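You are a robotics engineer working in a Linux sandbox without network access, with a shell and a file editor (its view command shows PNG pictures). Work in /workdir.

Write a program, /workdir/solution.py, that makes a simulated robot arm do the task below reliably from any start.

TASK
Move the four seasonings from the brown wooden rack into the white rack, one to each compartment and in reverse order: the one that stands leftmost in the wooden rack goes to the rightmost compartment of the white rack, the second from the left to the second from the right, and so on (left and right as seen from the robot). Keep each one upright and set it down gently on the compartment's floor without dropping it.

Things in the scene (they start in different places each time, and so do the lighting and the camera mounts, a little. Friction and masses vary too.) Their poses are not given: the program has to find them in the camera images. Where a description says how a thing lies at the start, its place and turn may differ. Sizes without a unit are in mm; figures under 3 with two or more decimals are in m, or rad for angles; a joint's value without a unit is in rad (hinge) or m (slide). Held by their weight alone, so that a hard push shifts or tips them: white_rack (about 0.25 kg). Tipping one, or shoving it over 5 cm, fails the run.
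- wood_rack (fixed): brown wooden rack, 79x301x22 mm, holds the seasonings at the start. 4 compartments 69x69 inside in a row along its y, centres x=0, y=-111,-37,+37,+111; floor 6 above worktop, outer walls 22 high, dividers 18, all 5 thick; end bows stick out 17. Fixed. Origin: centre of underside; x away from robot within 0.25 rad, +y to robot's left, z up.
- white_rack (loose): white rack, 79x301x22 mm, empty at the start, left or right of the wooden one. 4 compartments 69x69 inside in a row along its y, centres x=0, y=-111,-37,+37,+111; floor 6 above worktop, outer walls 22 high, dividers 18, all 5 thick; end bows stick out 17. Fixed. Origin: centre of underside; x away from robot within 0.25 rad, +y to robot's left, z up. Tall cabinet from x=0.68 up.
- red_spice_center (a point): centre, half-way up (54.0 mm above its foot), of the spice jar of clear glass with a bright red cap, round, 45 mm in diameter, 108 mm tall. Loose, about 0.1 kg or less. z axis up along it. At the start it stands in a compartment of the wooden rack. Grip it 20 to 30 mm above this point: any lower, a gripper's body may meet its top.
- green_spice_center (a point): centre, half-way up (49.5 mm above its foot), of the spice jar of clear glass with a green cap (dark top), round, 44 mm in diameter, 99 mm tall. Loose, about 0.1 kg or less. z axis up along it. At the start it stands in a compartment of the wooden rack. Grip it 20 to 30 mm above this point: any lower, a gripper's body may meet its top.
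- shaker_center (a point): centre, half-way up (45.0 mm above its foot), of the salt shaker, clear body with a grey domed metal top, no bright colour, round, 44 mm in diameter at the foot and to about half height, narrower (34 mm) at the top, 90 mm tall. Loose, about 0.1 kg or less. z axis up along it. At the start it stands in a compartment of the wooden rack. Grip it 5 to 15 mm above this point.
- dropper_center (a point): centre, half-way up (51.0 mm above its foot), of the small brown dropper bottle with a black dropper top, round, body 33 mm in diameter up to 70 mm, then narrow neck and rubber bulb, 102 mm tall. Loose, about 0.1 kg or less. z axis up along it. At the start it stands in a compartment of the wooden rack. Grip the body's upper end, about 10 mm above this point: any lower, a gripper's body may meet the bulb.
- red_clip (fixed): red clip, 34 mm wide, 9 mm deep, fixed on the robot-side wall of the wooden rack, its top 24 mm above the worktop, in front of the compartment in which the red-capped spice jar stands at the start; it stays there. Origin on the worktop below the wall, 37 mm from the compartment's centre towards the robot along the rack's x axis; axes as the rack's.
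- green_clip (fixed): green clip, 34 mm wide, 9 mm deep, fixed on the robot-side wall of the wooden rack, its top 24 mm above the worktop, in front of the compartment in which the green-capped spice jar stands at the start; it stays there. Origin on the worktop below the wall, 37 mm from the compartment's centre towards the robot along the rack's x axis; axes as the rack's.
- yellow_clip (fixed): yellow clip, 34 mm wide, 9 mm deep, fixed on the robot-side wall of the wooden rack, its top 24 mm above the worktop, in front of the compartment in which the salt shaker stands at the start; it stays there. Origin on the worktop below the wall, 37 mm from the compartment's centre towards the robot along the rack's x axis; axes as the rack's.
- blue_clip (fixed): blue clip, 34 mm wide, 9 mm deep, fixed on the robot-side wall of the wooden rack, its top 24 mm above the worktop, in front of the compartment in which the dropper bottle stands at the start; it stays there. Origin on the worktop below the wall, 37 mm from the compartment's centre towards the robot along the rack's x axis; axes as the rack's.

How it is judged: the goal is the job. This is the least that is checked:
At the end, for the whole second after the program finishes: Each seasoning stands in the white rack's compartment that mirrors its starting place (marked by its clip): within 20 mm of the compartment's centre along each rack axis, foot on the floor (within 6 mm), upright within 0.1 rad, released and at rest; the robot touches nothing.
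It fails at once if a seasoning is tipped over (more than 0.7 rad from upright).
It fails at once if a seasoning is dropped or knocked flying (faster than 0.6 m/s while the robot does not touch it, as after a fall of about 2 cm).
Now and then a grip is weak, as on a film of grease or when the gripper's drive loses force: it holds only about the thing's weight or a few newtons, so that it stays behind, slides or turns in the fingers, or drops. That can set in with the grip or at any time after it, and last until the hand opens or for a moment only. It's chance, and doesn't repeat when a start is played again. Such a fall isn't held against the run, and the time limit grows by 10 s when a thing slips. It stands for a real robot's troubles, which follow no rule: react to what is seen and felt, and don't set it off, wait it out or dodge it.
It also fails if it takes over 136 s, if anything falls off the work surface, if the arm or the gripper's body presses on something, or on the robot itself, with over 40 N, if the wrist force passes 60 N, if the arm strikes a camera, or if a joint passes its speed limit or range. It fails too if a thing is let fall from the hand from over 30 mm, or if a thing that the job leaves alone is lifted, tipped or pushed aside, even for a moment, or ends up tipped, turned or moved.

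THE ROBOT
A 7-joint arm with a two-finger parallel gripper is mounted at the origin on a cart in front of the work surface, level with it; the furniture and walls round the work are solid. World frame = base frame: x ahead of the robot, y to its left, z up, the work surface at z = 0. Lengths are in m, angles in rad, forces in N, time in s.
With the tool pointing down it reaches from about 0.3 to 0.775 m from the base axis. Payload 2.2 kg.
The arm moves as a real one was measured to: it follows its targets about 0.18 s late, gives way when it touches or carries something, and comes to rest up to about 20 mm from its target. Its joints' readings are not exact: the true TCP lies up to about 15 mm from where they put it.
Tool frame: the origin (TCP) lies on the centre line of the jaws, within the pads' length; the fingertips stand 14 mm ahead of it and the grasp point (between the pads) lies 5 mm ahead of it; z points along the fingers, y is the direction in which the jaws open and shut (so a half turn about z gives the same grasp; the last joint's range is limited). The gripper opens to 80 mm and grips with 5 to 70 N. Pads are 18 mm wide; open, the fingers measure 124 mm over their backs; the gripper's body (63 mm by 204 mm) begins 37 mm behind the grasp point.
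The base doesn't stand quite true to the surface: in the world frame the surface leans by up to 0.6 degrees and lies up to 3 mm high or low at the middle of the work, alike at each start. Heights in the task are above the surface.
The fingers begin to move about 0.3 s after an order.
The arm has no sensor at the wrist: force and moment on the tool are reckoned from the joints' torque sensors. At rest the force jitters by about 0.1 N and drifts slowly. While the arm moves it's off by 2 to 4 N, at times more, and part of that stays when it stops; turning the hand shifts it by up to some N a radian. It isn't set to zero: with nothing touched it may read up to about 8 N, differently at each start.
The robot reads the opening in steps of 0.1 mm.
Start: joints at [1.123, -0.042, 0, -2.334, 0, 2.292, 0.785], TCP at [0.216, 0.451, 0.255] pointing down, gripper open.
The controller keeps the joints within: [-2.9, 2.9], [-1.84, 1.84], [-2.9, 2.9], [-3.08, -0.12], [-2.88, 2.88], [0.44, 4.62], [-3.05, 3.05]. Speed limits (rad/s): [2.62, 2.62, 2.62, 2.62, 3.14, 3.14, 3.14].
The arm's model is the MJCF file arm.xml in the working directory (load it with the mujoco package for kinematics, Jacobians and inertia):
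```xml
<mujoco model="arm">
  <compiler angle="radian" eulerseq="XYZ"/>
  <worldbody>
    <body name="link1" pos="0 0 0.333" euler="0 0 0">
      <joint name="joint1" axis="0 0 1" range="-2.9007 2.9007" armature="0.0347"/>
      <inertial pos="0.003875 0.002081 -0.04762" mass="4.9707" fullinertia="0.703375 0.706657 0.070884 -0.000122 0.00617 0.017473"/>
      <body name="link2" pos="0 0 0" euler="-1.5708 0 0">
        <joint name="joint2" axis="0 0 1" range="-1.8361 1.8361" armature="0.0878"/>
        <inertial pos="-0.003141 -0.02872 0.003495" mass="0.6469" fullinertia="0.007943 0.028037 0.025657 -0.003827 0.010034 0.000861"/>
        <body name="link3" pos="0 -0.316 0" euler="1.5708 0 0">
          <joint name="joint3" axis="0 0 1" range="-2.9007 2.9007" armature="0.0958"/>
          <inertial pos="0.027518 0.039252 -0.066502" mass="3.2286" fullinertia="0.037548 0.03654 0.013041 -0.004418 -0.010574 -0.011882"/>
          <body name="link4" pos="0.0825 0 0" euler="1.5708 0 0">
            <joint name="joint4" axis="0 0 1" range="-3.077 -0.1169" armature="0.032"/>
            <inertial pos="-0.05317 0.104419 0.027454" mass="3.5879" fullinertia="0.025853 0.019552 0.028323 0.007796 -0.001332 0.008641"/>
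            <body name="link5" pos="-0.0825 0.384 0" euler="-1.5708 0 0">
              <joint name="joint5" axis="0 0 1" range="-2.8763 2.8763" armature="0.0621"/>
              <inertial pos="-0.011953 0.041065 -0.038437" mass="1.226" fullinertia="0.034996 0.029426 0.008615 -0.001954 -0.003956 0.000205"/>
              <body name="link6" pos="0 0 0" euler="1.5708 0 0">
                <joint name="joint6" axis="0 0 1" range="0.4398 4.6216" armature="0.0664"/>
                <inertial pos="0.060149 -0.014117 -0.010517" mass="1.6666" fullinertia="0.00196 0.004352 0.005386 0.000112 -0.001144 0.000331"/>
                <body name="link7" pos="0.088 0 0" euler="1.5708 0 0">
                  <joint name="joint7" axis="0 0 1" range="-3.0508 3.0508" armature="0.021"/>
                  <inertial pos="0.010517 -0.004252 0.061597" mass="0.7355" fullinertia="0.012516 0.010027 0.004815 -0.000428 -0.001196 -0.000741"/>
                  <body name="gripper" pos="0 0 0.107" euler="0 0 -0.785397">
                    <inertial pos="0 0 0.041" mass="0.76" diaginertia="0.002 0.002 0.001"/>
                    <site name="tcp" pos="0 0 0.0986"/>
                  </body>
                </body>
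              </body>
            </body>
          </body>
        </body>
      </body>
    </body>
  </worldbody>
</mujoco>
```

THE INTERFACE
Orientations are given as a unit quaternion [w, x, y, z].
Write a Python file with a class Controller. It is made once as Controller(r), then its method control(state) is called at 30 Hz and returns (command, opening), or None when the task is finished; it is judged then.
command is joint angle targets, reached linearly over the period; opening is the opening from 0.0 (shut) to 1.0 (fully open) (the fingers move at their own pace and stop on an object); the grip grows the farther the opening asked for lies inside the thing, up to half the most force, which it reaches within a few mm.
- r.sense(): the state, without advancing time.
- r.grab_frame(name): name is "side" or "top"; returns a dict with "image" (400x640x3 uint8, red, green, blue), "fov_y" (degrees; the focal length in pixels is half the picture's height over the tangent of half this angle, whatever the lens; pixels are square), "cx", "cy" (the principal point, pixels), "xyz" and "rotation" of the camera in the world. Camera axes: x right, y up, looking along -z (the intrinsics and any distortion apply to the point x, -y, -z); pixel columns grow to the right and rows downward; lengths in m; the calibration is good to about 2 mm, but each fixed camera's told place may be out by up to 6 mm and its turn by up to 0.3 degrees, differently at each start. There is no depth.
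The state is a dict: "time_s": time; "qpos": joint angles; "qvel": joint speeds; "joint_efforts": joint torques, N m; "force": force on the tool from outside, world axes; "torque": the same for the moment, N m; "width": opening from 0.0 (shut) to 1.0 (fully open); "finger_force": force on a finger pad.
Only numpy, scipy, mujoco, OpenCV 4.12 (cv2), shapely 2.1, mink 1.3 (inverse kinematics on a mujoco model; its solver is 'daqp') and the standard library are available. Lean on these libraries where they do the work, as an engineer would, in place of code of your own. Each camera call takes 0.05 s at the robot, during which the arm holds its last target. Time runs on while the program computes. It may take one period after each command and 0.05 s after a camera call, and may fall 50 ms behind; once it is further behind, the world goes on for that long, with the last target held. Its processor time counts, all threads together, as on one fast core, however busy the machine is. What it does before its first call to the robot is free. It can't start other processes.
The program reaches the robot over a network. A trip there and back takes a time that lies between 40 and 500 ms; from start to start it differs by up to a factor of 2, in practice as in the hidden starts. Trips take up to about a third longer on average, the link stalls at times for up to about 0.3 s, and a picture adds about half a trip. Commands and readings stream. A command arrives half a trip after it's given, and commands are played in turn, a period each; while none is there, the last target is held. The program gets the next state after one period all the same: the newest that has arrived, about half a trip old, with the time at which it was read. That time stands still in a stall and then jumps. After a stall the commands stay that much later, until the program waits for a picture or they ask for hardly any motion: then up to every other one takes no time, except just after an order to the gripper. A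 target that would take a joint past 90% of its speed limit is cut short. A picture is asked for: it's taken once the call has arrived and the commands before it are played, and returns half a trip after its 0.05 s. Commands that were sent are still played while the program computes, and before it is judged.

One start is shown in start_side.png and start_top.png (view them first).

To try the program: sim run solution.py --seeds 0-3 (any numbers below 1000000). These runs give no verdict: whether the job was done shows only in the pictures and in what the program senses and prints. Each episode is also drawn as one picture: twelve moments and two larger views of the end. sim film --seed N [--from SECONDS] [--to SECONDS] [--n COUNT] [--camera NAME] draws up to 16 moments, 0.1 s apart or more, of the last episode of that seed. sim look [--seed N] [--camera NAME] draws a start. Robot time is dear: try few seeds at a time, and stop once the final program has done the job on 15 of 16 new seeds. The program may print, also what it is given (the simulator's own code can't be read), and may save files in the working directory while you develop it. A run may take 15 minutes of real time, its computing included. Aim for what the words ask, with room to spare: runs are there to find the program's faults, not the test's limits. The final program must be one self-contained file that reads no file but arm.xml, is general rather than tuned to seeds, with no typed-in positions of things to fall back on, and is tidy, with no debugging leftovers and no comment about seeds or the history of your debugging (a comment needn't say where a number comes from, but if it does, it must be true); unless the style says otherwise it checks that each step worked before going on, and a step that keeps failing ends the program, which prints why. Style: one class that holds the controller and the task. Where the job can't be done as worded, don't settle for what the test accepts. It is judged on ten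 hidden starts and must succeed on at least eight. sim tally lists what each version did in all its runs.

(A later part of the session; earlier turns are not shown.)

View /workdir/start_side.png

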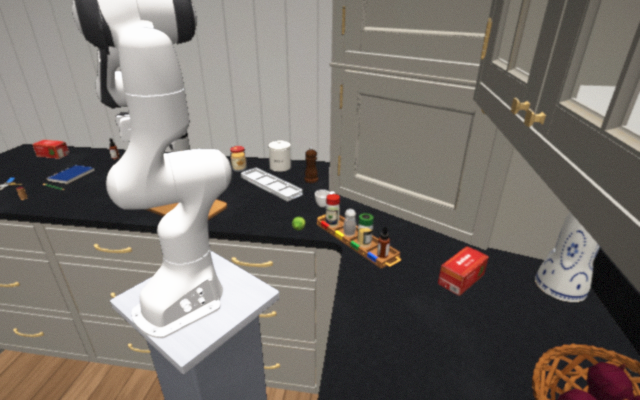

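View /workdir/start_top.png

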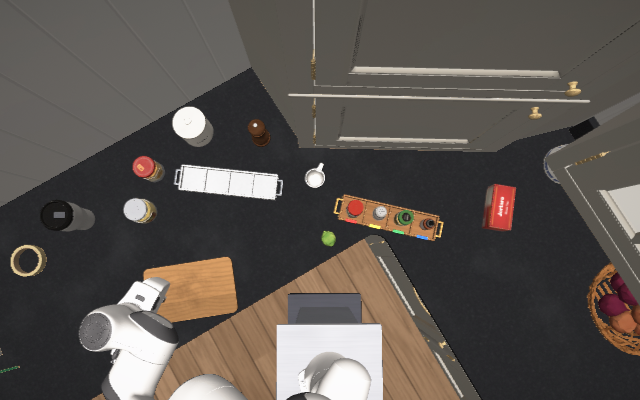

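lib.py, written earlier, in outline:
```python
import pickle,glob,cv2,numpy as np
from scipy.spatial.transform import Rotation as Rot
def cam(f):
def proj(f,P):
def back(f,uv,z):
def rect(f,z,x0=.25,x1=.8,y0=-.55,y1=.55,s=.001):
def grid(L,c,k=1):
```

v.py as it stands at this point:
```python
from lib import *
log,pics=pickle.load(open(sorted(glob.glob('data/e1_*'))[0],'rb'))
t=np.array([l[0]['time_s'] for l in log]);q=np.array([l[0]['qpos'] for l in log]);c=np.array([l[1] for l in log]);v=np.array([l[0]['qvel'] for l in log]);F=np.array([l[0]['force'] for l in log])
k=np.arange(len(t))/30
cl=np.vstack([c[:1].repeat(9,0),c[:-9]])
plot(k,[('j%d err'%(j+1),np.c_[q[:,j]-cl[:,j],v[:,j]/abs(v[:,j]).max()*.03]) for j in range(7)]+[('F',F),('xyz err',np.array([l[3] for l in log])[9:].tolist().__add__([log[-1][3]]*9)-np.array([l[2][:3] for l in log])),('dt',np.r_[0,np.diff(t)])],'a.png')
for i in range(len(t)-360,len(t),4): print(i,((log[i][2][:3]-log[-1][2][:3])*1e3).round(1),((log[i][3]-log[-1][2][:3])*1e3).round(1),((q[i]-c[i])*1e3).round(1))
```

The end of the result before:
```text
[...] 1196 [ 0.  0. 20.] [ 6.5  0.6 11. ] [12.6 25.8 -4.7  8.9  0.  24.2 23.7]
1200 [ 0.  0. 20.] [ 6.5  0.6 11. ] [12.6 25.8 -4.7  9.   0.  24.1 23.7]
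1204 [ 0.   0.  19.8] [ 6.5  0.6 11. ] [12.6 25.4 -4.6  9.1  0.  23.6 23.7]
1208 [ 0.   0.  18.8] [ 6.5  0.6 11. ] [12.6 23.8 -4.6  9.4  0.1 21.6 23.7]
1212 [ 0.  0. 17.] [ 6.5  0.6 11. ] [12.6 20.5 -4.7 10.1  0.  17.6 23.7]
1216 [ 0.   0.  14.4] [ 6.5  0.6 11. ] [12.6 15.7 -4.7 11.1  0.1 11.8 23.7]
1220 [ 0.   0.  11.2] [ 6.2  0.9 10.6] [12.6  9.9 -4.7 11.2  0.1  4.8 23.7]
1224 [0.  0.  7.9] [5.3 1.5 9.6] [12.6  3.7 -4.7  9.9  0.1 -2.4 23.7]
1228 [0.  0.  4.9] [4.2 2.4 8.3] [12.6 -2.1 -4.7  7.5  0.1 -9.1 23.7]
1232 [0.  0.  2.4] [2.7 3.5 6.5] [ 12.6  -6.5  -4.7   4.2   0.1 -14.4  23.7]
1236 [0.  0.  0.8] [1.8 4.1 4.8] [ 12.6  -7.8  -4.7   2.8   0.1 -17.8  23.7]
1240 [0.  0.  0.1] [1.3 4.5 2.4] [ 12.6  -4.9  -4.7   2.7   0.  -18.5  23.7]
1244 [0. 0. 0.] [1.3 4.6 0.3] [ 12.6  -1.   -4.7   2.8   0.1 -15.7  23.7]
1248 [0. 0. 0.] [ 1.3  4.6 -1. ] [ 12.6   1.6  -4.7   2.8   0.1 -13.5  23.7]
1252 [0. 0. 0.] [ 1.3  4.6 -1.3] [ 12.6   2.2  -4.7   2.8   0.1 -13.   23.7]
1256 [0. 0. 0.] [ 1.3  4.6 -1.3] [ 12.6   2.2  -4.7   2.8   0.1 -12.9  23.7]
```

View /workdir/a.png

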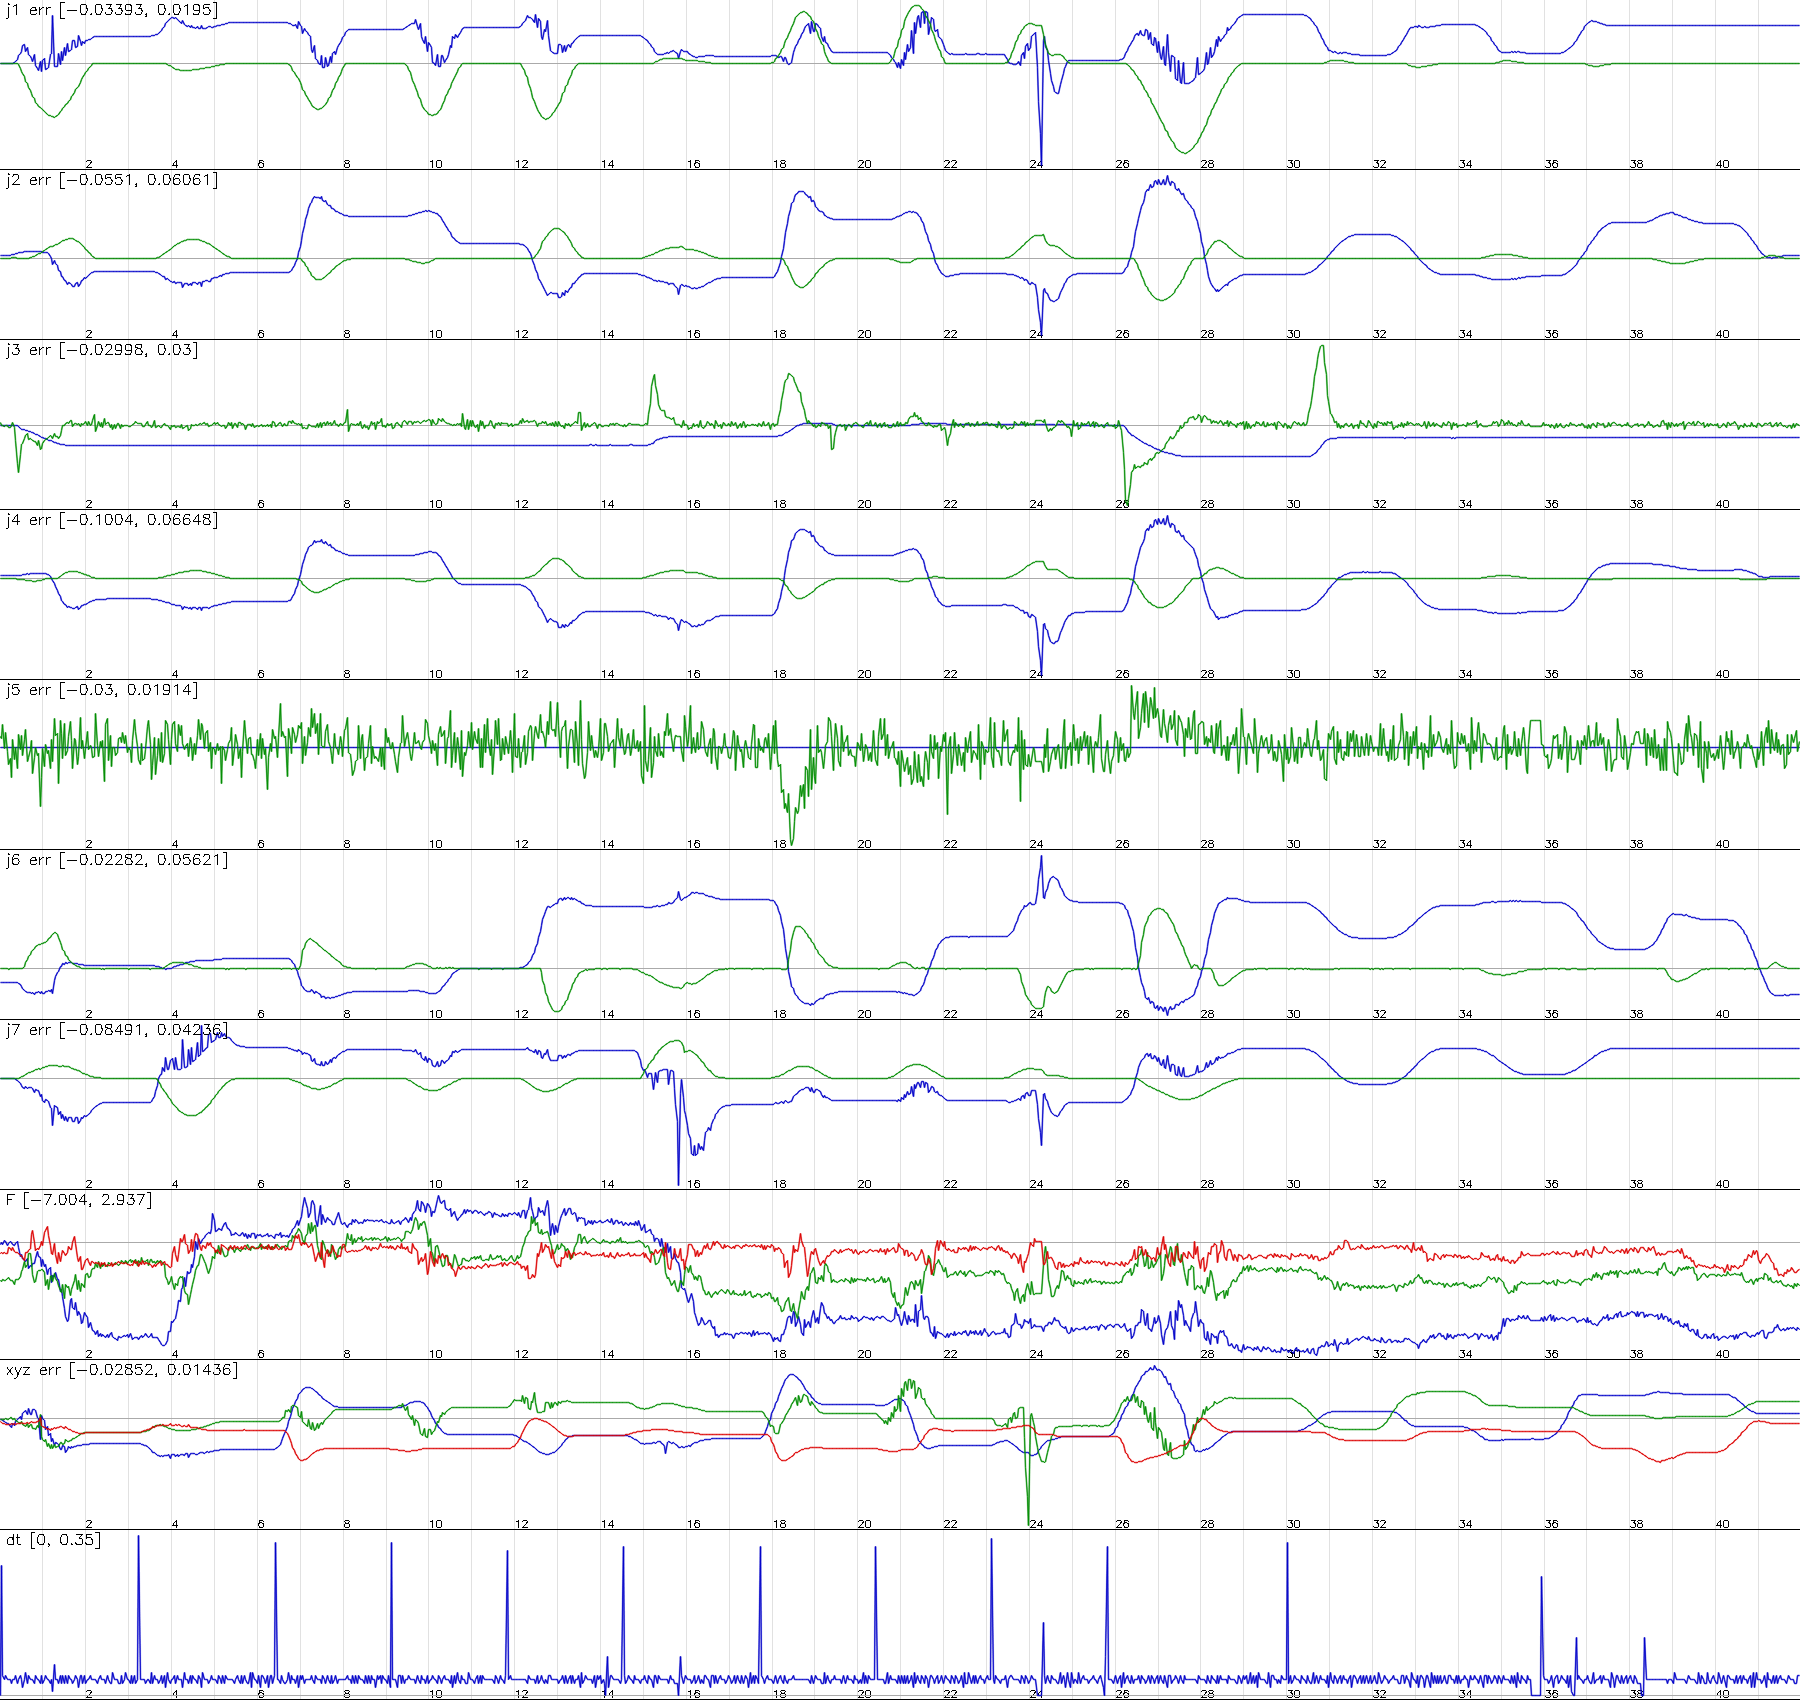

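```bash
cd /workdir; cat > fit.py <<'E'
from lib import *
import mujoco,sys
from scipy.optimize import least_squares
np.set_printoptions(precision=3,suppress=True,linewidth=150)
m=mujoco.MjModel.from_xml_path('arm.xml');d=mujoco.MjData(m)
def prep(log,lag):
    t=np.array([l[0]['time_s'] for l in log]);q=np.array([l[0]['qpos'] for l in log]);c=np.array([l[1] for l in log]);v=np.array([l[0]['qvel'] for l in log])
    k=np.arange(len(t)); c=np.array([np.interp(k-lag,k,c[:,j]) for j in range(7)]).T
    a=np.zeros_like(v); a[2:-2]=(v[4:]-v[:-4])/np.maximum(t[4:]-t[:-4],.1)[:,None]
    J=[];Ma=[];G=[]
    for qq,aa in zip(q,a):
        d.qpos[:]=qq;d.qvel[:]=0;mujoco.mj_forward(m,d);j=np.zeros((6,7));mujoco.mj_jacSite(m,d,j[:3],j[3:],0);J.append(j)
        r=np.zeros(7);mujoco.mj_mulM(m,d,r,aa);Ma.append(r);G.append(d.qfrc_bias.copy())
    return q,c,v,np.array(J),np.array(Ma),np.array(G)
for fn in sorted(glob.glob('data/e1_*')):
  log,_=pickle.load(open(fn,'rb'))
  for lag in (3,4,5,6):
    q,c,v,J,Ma,G=prep(log,lag)
    mv=abs(v)>.008; mv[:,4]=0
    def tau(p):
        kq=p[:7];kx=np.repeat(p[7:9],3);dq=p[9:16];dx=np.repeat(p[16:18],3);off=p[32]
        Jp=J.copy(); Jp[:,0]+=off*J[:,4]; Jp[:,1]-=off*J[:,3]
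        e=c-q
        w=np.einsum('nij,nj->ni',Jp,e)*kx-np.einsum('nij,nj->ni',Jp,v)*dx
        return kq*e-dq*v+np.einsum('nij,ni->nj',Jp,w)-Ma
    p0=np.r_[40,30,50,25,35,25,10,400,15,4,6,5,5,3,2,1,37,2,np.ones(7)*.5,np.zeros(7),0.1,np.zeros(7),0]
    def res(p):
        r=tau(p)-(p[18:25]+p[33:40]*abs(G))*np.sign(v)-p[25:32]-J[:,2]*p[40]
        return np.r_[r[mv],(p-p0)/(abs(p0)+1)*.3,(p[:7]-p0[:7])*1]
    s=least_squares(res,p0,loss='soft_l1',f_scale=.05);p=s.x
    print(lag,s.cost,np.median(abs(s.fun)),'\n K',p[:9],'D',p[9:18],'\n fr',p[18:25],'b',p[25:32],p[32],p[33:])
E
python fit.py
```

```text
3 9.991578243455523 0.03811134478670075 
 K [ 39.993  28.622  49.998   3.974  35.     24.922   1.241 144.357   1.97 ] D [ 7.826  6.433  5.652  2.068  3.     3.827  0.194 20.151  0.437] 
 fr [ 0.49   0.625  0.349  0.345  0.5   -1.128  0.071] b [-0.426 -0.433  0.087  0.161 -0.    -0.197 -0.003] 0.0079520838422574 [ 0.     0.003 -0.313 -0.002 -0.     0.685  0.003  0.644]
4 10.197582467884274 0.04237014425664204 
 K [ 40.007  29.93   49.998   8.625  35.     24.973   2.585 220.788   5.585] D [ 6.514  6.247  5.606  3.071  3.     3.061  0.338 26.04   1.011] 
 fr [ 0.584  0.781  0.408  0.335  0.5   -1.343  0.171] b [-0.491 -0.473  0.037  0.201  0.    -0.181 -0.004] 0.056377790746579226 [ 0.     0.003 -0.101  0.007 -0.     0.788  0.005  1.08 ]
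5 11.924321276577391 0.047079562968775024 
 K [ 40.017  29.98   49.999  16.044  35.     24.999   5.611 325.291  10.251] D [ 5.129  5.772  5.293  4.389  3.     2.156  0.588 30.176  1.493] 
 fr [ 0.692  0.965  0.471  0.437  0.5   -1.399  0.327] b [-0.575 -0.438 -0.001  0.218 -0.    -0.174 -0.005] 0.0842585964529988 [-0.     0.003  0.097  0.016 -0.     0.826  0.003  1.793]
6 17.394774299528518 0.06259955054974542 
 K [ 40.019  30.006  49.999  21.04   35.     25.023   6.444 419.58   12.579] D [ 3.63   5.383  5.32   4.9    3.     1.241  0.468 27.238  1.409] 
 fr [ 0.813  1.255  0.412  0.688  0.5   -1.285  0.392] b [-0.652 -0.611  0.01   0.374 -0.    -0.142 -0.003] 0.09767587904028427 [-0.    -0.002  0.3    0.013 -0.     0.779 -0.002  2.046]
3 30.894274348278564 0.04866331567325713 
 K [18.498 19.42  49.999  1.945 35.    10.956  0.426 39.845  1.329] D [5.746 4.658 4.838 1.528 3.    1.329 0.11  4.135 0.253] 
 fr [ 0.101  0.18   0.768  0.793  0.5   -0.639  0.034] b [-0.155 -0.388  0.213  0.176  0.    -0.052  0.002] -0.12616511303388384 [-0.     0.007 -2.709 -0.037  0.     0.376  0.001 -0.086]
4 32.90130733561985 0.05641644514776325 
 K [18.412 20.786 49.999  2.561 35.    11.972  0.43  37.311  2.298] D [5.418 4.595 4.757 1.747 3.    1.145 0.09  1.881 0.39 ] 
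 fr [ 0.099  0.235  0.737  0.92   0.5   -0.637  0.054] b [-0.146 -0.585  0.236  0.3   -0.    -0.036  0.002] -0.12893924202750146 [-0.     0.006 -2.619 -0.043  0.     0.387  0.    -0.404]
5 34.91636285264819 0.06594304912007559 
 K [16.267 21.436 50.     2.694 35.    12.48   0.406 36.823  3.687] D [ 4.811  4.386  4.705  1.789  3.     0.858  0.067 -0.131  0.523] 
 fr [ 0.078  0.341  0.807  0.947  0.5   -0.585  0.08 ] b [-0.131 -0.955  0.222  0.541  0.     0.01   0.003] -0.10589414961020994 [ 0.     0.003 -2.794 -0.044 -0.     0.373 -0.001 -1.02 ]
6 36.70314613925435 0.0779896091325234 
 K [ 8.878 20.273 50.     2.232 35.    13.182  0.303 36.971  3.842] D [ 3.664  3.694  4.682  1.642  3.     0.591  0.041 -1.56   0.423] 
 fr [ 0.037  0.39   0.785  1.046  0.5   -0.567  0.081] b [-0.077 -1.176  0.235  0.691  0.     0.035  0.004] -0.09660691442755877 [ 0.     0.001 -2.743 -0.049 -0.     0.37  -0.003 -1.414]
```

```bash
cd /workdir; cat > fit2.py <<'E'
exec(open('fit.py').read().split('for fn in')[0])
log,_=pickle.load(open(sorted(glob.glob('data/e1_*'))[0],'rb'))
q,c,v,J,Ma,G=prep(log,5.5)
kq=np.array([40,30,50,25,35,25,10.]);kx=np.repeat([400,15.],3);dq=np.array([4,6,5,5,3,2,1.]);dx=np.repeat([37,2.],3)
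rows=[]
T=[]
for off in (0,.0986):
    Jp=J.copy(); Jp[:,0]-=off*J[:,4]*-1*-1*-1; Jp[:,1]-=off*J[:,3]
    e=c-q
    w=np.einsum('nij,nj->ni',Jp,e)*kx-np.einsum('nij,nj->ni',Jp,v)*dx
    T.append(kq*e-dq*v+np.einsum('nij,ni->nj',Jp,w)-Ma)
E=np.array([l[0]['joint_efforts'] for l in log])-G
plot(np.arange(len(q))/30,[('j%d'%(j+1),np.c_[T[0][:,j],T[1][:,j],np.clip(v[:,j]*30,-.5,.5)].clip(-3,3)) for j in range(7)],'a.png',H=220)
E
python fit2.py
```

View /workdir/a.png

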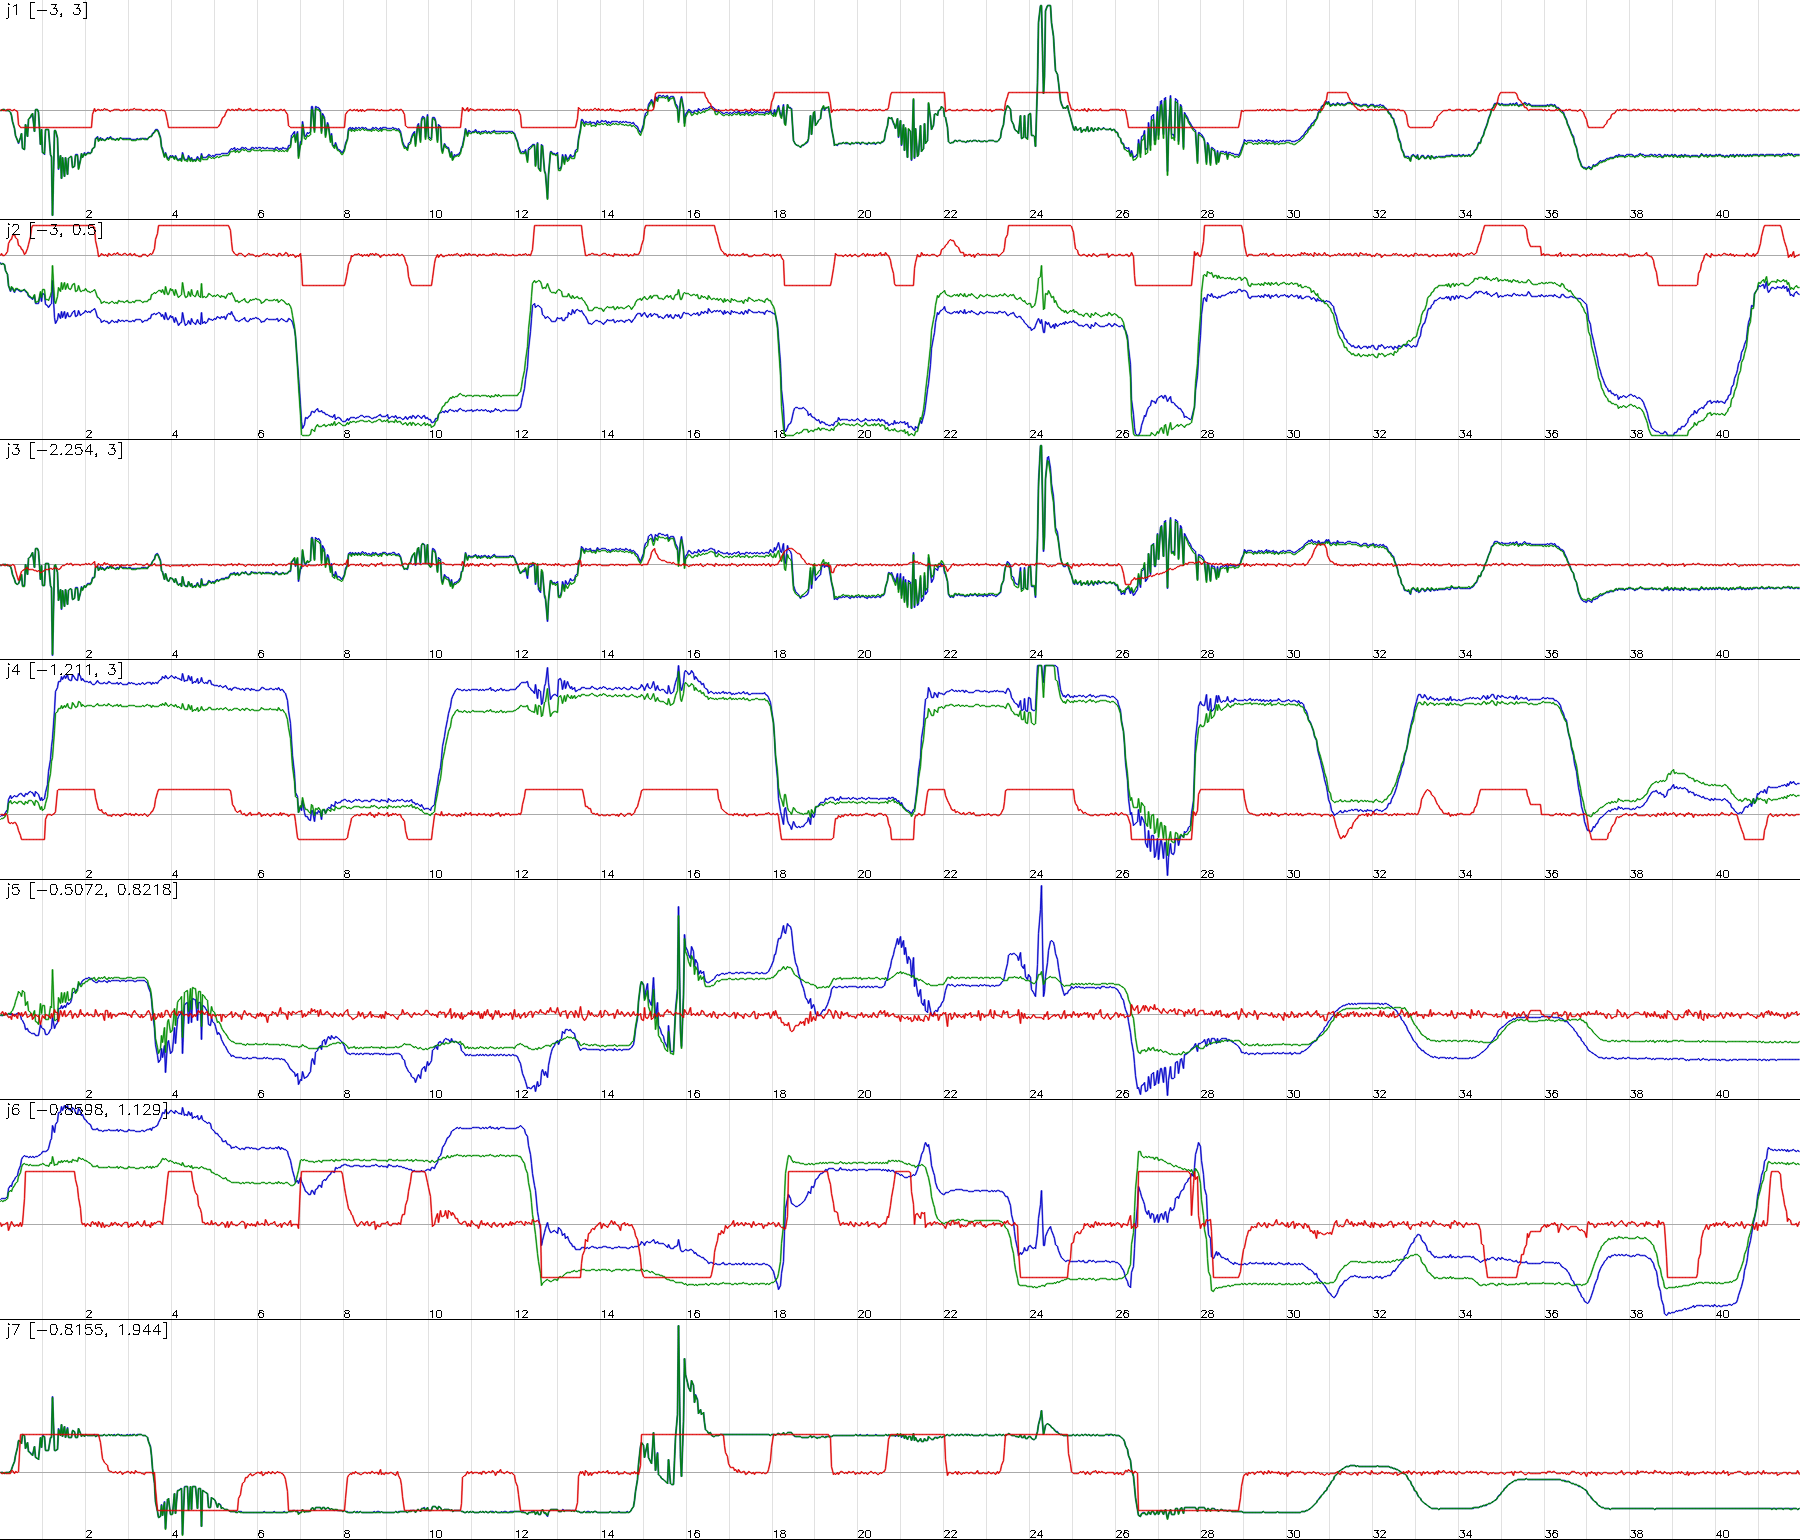

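```bash
cd /workdir; cat >> lib.py <<'E'
import mujoco
m=mujoco.MjModel.from_xml_path('arm.xml');dd=mujoco.MjData(m)
np.set_printoptions(precision=3,suppress=True,linewidth=150)
def fk(q):
    dd.qpos[:]=q;mujoco.mj_kinematics(m,dd);return dd.site_xpos[0].copy(),dd.site_xmat[0].reshape(3,3).copy()
def crop(f,uv,r,k):
    M=np.array([[k,0,k*(r-uv[0])],[0,k,k*(r-uv[1])]]);return cv2.warpAffine(f['image'],M,(2*r*k,2*r*k),flags=cv2.INTER_CUBIC)
E
cat > v.py <<'E'
from lib import *
A=[];B=[]
for fn in sorted(glob.glob('data/e1_*')):
  log,pics=pickle.load(open(fn,'rb'))
  for P in [pics[i] for i in (0,2,3,4,5,7,8,10)]:
    p,R=fk(P['st']['qpos'])
    f=P['top'];c=proj(f,p-R[:,2]*.2);im=crop(f,c,45,5)
    for h in (.29,):
        a=np.linspace(0,6.28,24)
        for u in proj(f,p+np.c_[.035*np.cos(a),.035*np.sin(a),-h+0*a]@R.T): cv2.circle(im,tuple(((u-c+45)*5).astype(int)),1,(255,0,0),-1)
    A.append(im)
    f=P['side'];c=proj(f,p-R[:,2]*.04);im=crop(f,c,45,5)
    for u in proj(f,p+np.array([[0,.04,.005],[0,-.04,.005],[0,.04,.014],[0,-.04,.014],[0,.1,-.032],[0,-.1,-.032]])@R.T): cv2.circle(im,tuple(((u-c+45)*5).astype(int)),2,(255,0,0),-1)
    B.append(im)
cv2.imwrite('a.png',grid(A,4));cv2.imwrite('b.png',grid(B,4))
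E
python v.py
```

View /workdir/a.png

View /workdir/b.png

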